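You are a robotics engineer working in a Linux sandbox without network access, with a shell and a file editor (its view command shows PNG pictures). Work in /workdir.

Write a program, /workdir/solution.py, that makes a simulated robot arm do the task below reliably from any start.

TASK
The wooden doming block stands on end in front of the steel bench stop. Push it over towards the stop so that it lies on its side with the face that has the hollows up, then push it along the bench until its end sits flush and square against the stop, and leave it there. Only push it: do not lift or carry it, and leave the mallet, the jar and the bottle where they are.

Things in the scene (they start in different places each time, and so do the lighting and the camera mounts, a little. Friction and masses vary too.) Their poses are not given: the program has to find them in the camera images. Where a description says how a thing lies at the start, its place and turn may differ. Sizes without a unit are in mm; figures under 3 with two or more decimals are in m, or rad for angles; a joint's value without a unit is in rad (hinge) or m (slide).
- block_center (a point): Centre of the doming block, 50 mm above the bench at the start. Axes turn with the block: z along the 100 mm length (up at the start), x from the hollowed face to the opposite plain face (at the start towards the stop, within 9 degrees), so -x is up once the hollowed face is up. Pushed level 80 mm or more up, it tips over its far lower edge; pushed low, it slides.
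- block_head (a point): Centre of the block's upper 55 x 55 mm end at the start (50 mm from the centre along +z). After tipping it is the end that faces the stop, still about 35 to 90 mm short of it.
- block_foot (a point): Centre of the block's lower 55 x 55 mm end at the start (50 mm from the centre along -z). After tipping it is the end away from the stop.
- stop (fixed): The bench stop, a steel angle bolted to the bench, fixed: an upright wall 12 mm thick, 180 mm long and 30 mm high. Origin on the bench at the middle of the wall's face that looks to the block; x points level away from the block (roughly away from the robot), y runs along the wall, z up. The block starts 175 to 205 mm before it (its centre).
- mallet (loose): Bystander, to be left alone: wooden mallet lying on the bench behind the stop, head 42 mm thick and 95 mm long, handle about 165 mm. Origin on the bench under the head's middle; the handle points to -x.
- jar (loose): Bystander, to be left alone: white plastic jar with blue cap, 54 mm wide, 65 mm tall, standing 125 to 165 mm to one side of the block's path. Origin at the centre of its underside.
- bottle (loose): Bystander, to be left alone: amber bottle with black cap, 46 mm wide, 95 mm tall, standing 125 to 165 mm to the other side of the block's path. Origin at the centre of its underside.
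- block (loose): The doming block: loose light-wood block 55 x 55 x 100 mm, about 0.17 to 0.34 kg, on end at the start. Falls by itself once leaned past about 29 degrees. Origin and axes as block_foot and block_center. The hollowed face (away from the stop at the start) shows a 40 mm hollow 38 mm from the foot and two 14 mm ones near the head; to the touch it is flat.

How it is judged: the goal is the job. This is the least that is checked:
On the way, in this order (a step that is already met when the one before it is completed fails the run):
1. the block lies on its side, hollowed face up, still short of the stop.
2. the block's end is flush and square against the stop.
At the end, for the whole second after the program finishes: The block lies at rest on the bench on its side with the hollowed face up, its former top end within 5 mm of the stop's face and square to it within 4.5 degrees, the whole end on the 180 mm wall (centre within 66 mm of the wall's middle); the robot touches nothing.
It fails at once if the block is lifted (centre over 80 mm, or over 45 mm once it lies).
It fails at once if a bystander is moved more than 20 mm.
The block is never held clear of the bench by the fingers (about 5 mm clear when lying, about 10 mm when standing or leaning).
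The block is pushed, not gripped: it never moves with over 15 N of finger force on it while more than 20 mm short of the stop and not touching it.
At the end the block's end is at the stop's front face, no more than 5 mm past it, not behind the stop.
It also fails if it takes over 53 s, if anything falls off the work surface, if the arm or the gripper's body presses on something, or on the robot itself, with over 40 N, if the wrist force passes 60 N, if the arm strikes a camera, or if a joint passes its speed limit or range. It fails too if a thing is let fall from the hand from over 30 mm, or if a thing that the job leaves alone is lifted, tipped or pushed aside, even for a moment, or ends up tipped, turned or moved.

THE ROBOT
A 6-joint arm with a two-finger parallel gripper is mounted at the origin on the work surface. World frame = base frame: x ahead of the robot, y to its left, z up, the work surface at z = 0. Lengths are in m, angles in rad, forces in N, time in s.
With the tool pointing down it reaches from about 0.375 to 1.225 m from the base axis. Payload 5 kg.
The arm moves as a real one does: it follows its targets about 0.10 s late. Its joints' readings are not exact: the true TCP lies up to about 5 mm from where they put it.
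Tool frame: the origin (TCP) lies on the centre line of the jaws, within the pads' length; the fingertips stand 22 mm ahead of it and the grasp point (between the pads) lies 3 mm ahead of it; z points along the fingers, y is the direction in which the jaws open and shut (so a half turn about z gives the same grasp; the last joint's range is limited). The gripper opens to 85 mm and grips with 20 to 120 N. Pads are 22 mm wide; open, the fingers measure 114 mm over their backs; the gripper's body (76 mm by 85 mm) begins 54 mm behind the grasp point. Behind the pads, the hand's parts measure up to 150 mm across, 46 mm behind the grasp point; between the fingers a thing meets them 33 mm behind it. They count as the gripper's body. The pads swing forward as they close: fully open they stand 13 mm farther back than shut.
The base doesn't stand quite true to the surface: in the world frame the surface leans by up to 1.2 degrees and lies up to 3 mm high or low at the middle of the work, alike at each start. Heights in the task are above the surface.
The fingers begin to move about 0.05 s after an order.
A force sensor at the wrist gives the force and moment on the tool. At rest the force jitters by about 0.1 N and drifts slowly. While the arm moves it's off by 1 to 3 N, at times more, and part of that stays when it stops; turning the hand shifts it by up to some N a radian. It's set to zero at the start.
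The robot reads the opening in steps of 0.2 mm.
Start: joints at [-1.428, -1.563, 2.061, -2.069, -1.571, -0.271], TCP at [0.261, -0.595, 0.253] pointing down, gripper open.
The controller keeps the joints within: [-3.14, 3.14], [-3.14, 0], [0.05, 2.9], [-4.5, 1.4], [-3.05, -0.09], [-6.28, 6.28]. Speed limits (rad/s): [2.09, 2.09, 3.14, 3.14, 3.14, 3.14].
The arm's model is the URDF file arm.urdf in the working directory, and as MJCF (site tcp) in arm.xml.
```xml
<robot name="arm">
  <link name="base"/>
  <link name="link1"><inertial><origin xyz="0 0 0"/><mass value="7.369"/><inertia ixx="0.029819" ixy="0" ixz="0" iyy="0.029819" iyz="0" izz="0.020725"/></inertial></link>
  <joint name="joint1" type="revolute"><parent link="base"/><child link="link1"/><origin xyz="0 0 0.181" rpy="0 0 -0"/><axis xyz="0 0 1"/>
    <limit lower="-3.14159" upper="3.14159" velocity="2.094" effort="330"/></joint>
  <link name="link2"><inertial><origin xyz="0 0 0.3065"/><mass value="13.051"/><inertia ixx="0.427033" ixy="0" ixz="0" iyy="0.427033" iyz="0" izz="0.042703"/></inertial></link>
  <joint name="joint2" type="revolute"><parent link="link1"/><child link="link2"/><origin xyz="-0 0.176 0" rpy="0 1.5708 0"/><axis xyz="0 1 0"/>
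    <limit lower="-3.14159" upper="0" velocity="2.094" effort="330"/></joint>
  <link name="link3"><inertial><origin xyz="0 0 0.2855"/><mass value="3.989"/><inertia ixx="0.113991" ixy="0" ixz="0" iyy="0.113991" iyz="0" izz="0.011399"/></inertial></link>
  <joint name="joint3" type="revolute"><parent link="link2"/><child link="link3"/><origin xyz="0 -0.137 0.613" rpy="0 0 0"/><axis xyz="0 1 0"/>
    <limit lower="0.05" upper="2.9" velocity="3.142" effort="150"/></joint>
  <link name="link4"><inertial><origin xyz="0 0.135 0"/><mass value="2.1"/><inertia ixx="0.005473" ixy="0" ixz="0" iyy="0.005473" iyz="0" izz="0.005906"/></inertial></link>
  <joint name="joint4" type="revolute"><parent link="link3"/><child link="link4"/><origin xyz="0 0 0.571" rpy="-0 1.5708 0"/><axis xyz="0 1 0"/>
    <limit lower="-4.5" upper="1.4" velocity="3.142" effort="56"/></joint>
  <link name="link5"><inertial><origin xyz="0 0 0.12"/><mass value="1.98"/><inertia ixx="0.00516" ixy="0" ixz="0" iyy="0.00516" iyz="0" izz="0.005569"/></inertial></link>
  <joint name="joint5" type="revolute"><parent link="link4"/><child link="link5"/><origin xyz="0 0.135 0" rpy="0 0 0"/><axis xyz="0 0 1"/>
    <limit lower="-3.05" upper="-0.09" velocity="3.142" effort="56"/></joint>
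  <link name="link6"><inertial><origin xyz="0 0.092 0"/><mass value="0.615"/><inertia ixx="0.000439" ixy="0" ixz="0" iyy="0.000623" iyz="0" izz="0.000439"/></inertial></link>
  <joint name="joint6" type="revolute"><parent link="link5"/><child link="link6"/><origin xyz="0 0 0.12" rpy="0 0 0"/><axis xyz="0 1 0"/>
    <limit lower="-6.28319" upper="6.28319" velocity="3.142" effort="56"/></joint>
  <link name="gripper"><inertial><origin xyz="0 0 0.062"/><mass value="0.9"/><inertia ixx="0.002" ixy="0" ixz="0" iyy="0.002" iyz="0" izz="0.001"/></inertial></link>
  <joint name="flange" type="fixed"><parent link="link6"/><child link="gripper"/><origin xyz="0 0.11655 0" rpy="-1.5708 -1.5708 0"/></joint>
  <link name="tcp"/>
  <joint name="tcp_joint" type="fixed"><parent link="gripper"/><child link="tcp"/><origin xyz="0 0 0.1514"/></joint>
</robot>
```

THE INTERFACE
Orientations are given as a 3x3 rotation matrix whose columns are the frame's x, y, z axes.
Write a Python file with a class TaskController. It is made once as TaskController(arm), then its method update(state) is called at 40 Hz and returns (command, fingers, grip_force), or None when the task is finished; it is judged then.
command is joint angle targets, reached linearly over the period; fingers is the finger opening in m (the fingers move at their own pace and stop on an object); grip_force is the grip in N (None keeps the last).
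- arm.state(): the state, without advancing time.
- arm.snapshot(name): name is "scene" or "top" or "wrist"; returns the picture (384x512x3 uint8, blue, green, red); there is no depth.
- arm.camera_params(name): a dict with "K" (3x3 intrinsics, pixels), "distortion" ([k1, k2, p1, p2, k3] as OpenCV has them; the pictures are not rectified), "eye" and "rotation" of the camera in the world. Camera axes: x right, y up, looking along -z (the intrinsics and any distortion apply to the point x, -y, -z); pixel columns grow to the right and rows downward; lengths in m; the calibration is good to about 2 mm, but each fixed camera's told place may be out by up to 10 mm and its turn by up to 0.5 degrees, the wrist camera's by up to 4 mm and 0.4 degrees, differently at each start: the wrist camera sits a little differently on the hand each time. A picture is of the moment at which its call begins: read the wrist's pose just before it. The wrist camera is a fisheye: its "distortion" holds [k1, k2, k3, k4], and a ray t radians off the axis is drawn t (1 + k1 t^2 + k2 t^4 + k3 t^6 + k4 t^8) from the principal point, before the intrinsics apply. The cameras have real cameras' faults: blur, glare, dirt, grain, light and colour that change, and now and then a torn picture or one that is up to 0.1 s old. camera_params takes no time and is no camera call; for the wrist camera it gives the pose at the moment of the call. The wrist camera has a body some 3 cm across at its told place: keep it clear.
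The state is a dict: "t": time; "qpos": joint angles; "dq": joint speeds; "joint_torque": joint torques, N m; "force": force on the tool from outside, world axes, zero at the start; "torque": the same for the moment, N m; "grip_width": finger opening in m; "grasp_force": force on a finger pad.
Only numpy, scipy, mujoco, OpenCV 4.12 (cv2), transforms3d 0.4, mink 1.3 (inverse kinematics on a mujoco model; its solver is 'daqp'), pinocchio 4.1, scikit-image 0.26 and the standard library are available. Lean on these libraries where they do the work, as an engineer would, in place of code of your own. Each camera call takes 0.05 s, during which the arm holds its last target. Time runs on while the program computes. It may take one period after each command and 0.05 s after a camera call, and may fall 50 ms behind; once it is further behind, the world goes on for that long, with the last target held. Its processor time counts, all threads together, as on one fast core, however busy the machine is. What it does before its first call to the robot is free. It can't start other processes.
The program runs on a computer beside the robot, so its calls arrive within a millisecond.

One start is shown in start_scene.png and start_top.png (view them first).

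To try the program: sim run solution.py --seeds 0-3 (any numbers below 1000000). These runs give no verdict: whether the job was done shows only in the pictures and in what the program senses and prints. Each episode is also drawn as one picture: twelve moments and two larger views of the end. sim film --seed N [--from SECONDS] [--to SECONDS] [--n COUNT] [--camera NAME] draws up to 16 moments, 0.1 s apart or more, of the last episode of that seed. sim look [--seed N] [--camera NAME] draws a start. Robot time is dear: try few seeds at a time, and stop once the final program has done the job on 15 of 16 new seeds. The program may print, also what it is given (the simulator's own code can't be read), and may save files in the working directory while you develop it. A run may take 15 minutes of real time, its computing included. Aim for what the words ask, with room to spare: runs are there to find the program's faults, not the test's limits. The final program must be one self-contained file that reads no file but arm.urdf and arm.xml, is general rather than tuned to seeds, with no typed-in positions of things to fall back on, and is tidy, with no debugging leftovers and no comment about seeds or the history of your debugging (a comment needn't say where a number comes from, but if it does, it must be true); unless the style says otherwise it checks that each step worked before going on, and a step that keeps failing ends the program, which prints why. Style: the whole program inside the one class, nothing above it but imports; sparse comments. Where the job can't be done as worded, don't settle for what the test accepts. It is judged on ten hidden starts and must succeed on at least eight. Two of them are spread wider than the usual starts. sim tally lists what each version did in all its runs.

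```bash
cd /workdir; ls -la; cat arm.xml; sim --help; nproc
```

View /workdir/start_scene.png

View /workdir/start_top.png

```text
total 520
drwxr-xr-x  3 agent agent   4096 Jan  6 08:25 .
drwxr-xr-x 23 root  root    4096 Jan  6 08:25 ..
-rw-r--r--  1 agent agent   2861 Jan  1  1970 arm.urdf
-rw-r--r--  1 agent agent   1916 Jan  1  1970 arm.xml
drwxr-xr-x  2 agent agent   4096 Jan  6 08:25 pics
-rw-r--r--  1 agent agent 236212 Jan  1  1970 start_scene.png
-rw-r--r--  1 agent agent 273340 Jan  1  1970 start_top.png
<mujoco model="arm">
  <compiler angle="radian" eulerseq="XYZ"/>
  <worldbody>
    <body name="link1" pos="0 0 0.181" euler="0 0 -0">
      <joint name="joint1" axis="0 0 1" range="-3.14159 3.14159" armature="7.38"/>
      <inertial pos="0 0 0" mass="7.369" fullinertia="0.029819 0.029819 0.020725 0 0 0"/>
      <body name="link2" pos="-0 0.176 0" euler="0 1.5708 0">
        <joint name="joint2" axis="0 1 0" range="-3.14159 0" armature="7.38"/>
        <inertial pos="0 0 0.3065" mass="13.051" fullinertia="0.427033 0.427033 0.042703 0 0 0"/>
        <body name="link3" pos="0 -0.137 0.613" euler="0 0 0">
          <joint name="joint3" axis="0 1 0" range="0.05 2.9" armature="2.77"/>
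          <inertial pos="0 0 0.2855" mass="3.989" fullinertia="0.113991 0.113991 0.011399 0 0 0"/>
          <body name="link4" pos="0 0 0.571" euler="-0 1.5708 0">
            <joint name="joint4" axis="0 1 0" range="-4.5 1.4" armature="0.847"/>
            <inertial pos="0 0.135 0" mass="2.1" fullinertia="0.005473 0.005473 0.005906 0 0 0"/>
            <body name="link5" pos="0 0.135 0" euler="0 0 0">
              <joint name="joint5" axis="0 0 1" range="-3.05 -0.09" armature="0.839"/>
              <inertial pos="0 0 0.12" mass="1.98" fullinertia="0.00516 0.00516 0.005569 0 0 0"/>
              <body name="link6" pos="0 0 0.12" euler="0 0 0">
                <joint name="joint6" axis="0 1 0" range="-6.28319 6.28319" armature="0.833"/>
                <inertial pos="0 0.092 0" mass="0.615" fullinertia="0.000439 0.000623 0.000439 0 0 0"/>
                <body name="gripper" pos="0 0.11655 0" euler="-1.5708 -1.5708 0">
                  <inertial pos="0 0 0.062" mass="0.9" diaginertia="0.002 0.002 0.001"/>
                  <site name="tcp" pos="0 0 0.1514"/>
                </body>
              </body>
            </body>
          </body>
        </body>
      </body>
    </body>
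  </worldbody>
</mujoco>usage: sim [-h] {run,look,film,tally} ...

positional arguments:
  {run,look,film,tally}

options:
  -h, --help            show this help message and exit
4
```

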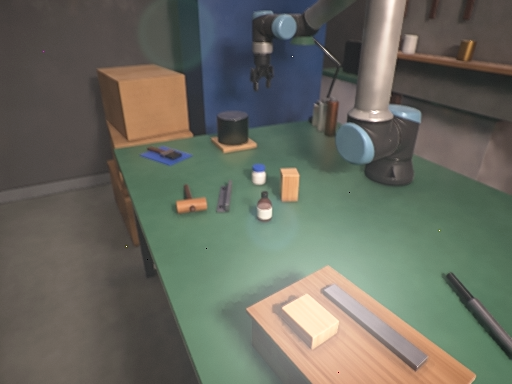

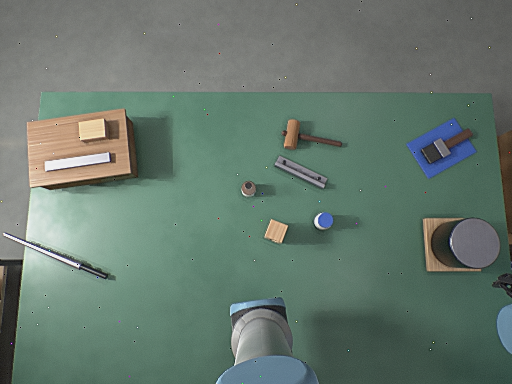

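```bash
cd /workdir; for c in run look film tally; do sim $c --help; done; ls pics; for s in 1 2 3; do sim look --seed $s; done; ls pics; python -c "import cv2, mujoco; print(cv2.__version__, mujoco.__version__)"; python -c "import matplotlib"
```

```text
usage: sim run [-h] [--seeds SEEDS] [--film] program

positional arguments:
  program

options:
  -h, --help     show this help message and exit
  --seeds SEEDS
  --film
usage: sim look [-h] [--seed SEED] [--camera CAMERA]

options:
  -h, --help       show this help message and exit
  --seed SEED
  --camera CAMERA
usage: sim film [-h] [--seed SEED] [--from START] [--to STOP] [--n N]
                [--camera CAMERA]

options:
  -h, --help       show this help message and exit
  --seed SEED
  --from START
  --to STOP
  --n N
  --camera CAMERA
usage: sim tally [-h] [program]

positional arguments:
  program

options:
  -h, --help  show this help message and exit
picture: /workdir/pics/look_1.png
picture: /workdir/pics/look_2.png
picture: /workdir/pics/look_3.png
look_1.png
look_2.png
look_3.png
4.12.0 3.10.0
Traceback (most recent call last):
  File "<string>", line 1, in <module>
    import matplotlib
ModuleNotFoundError: No module named 'matplotlib'
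```

View /workdir/pics/look_1.png

View /workdir/pics/look_2.png

View /workdir/pics/look_3.png

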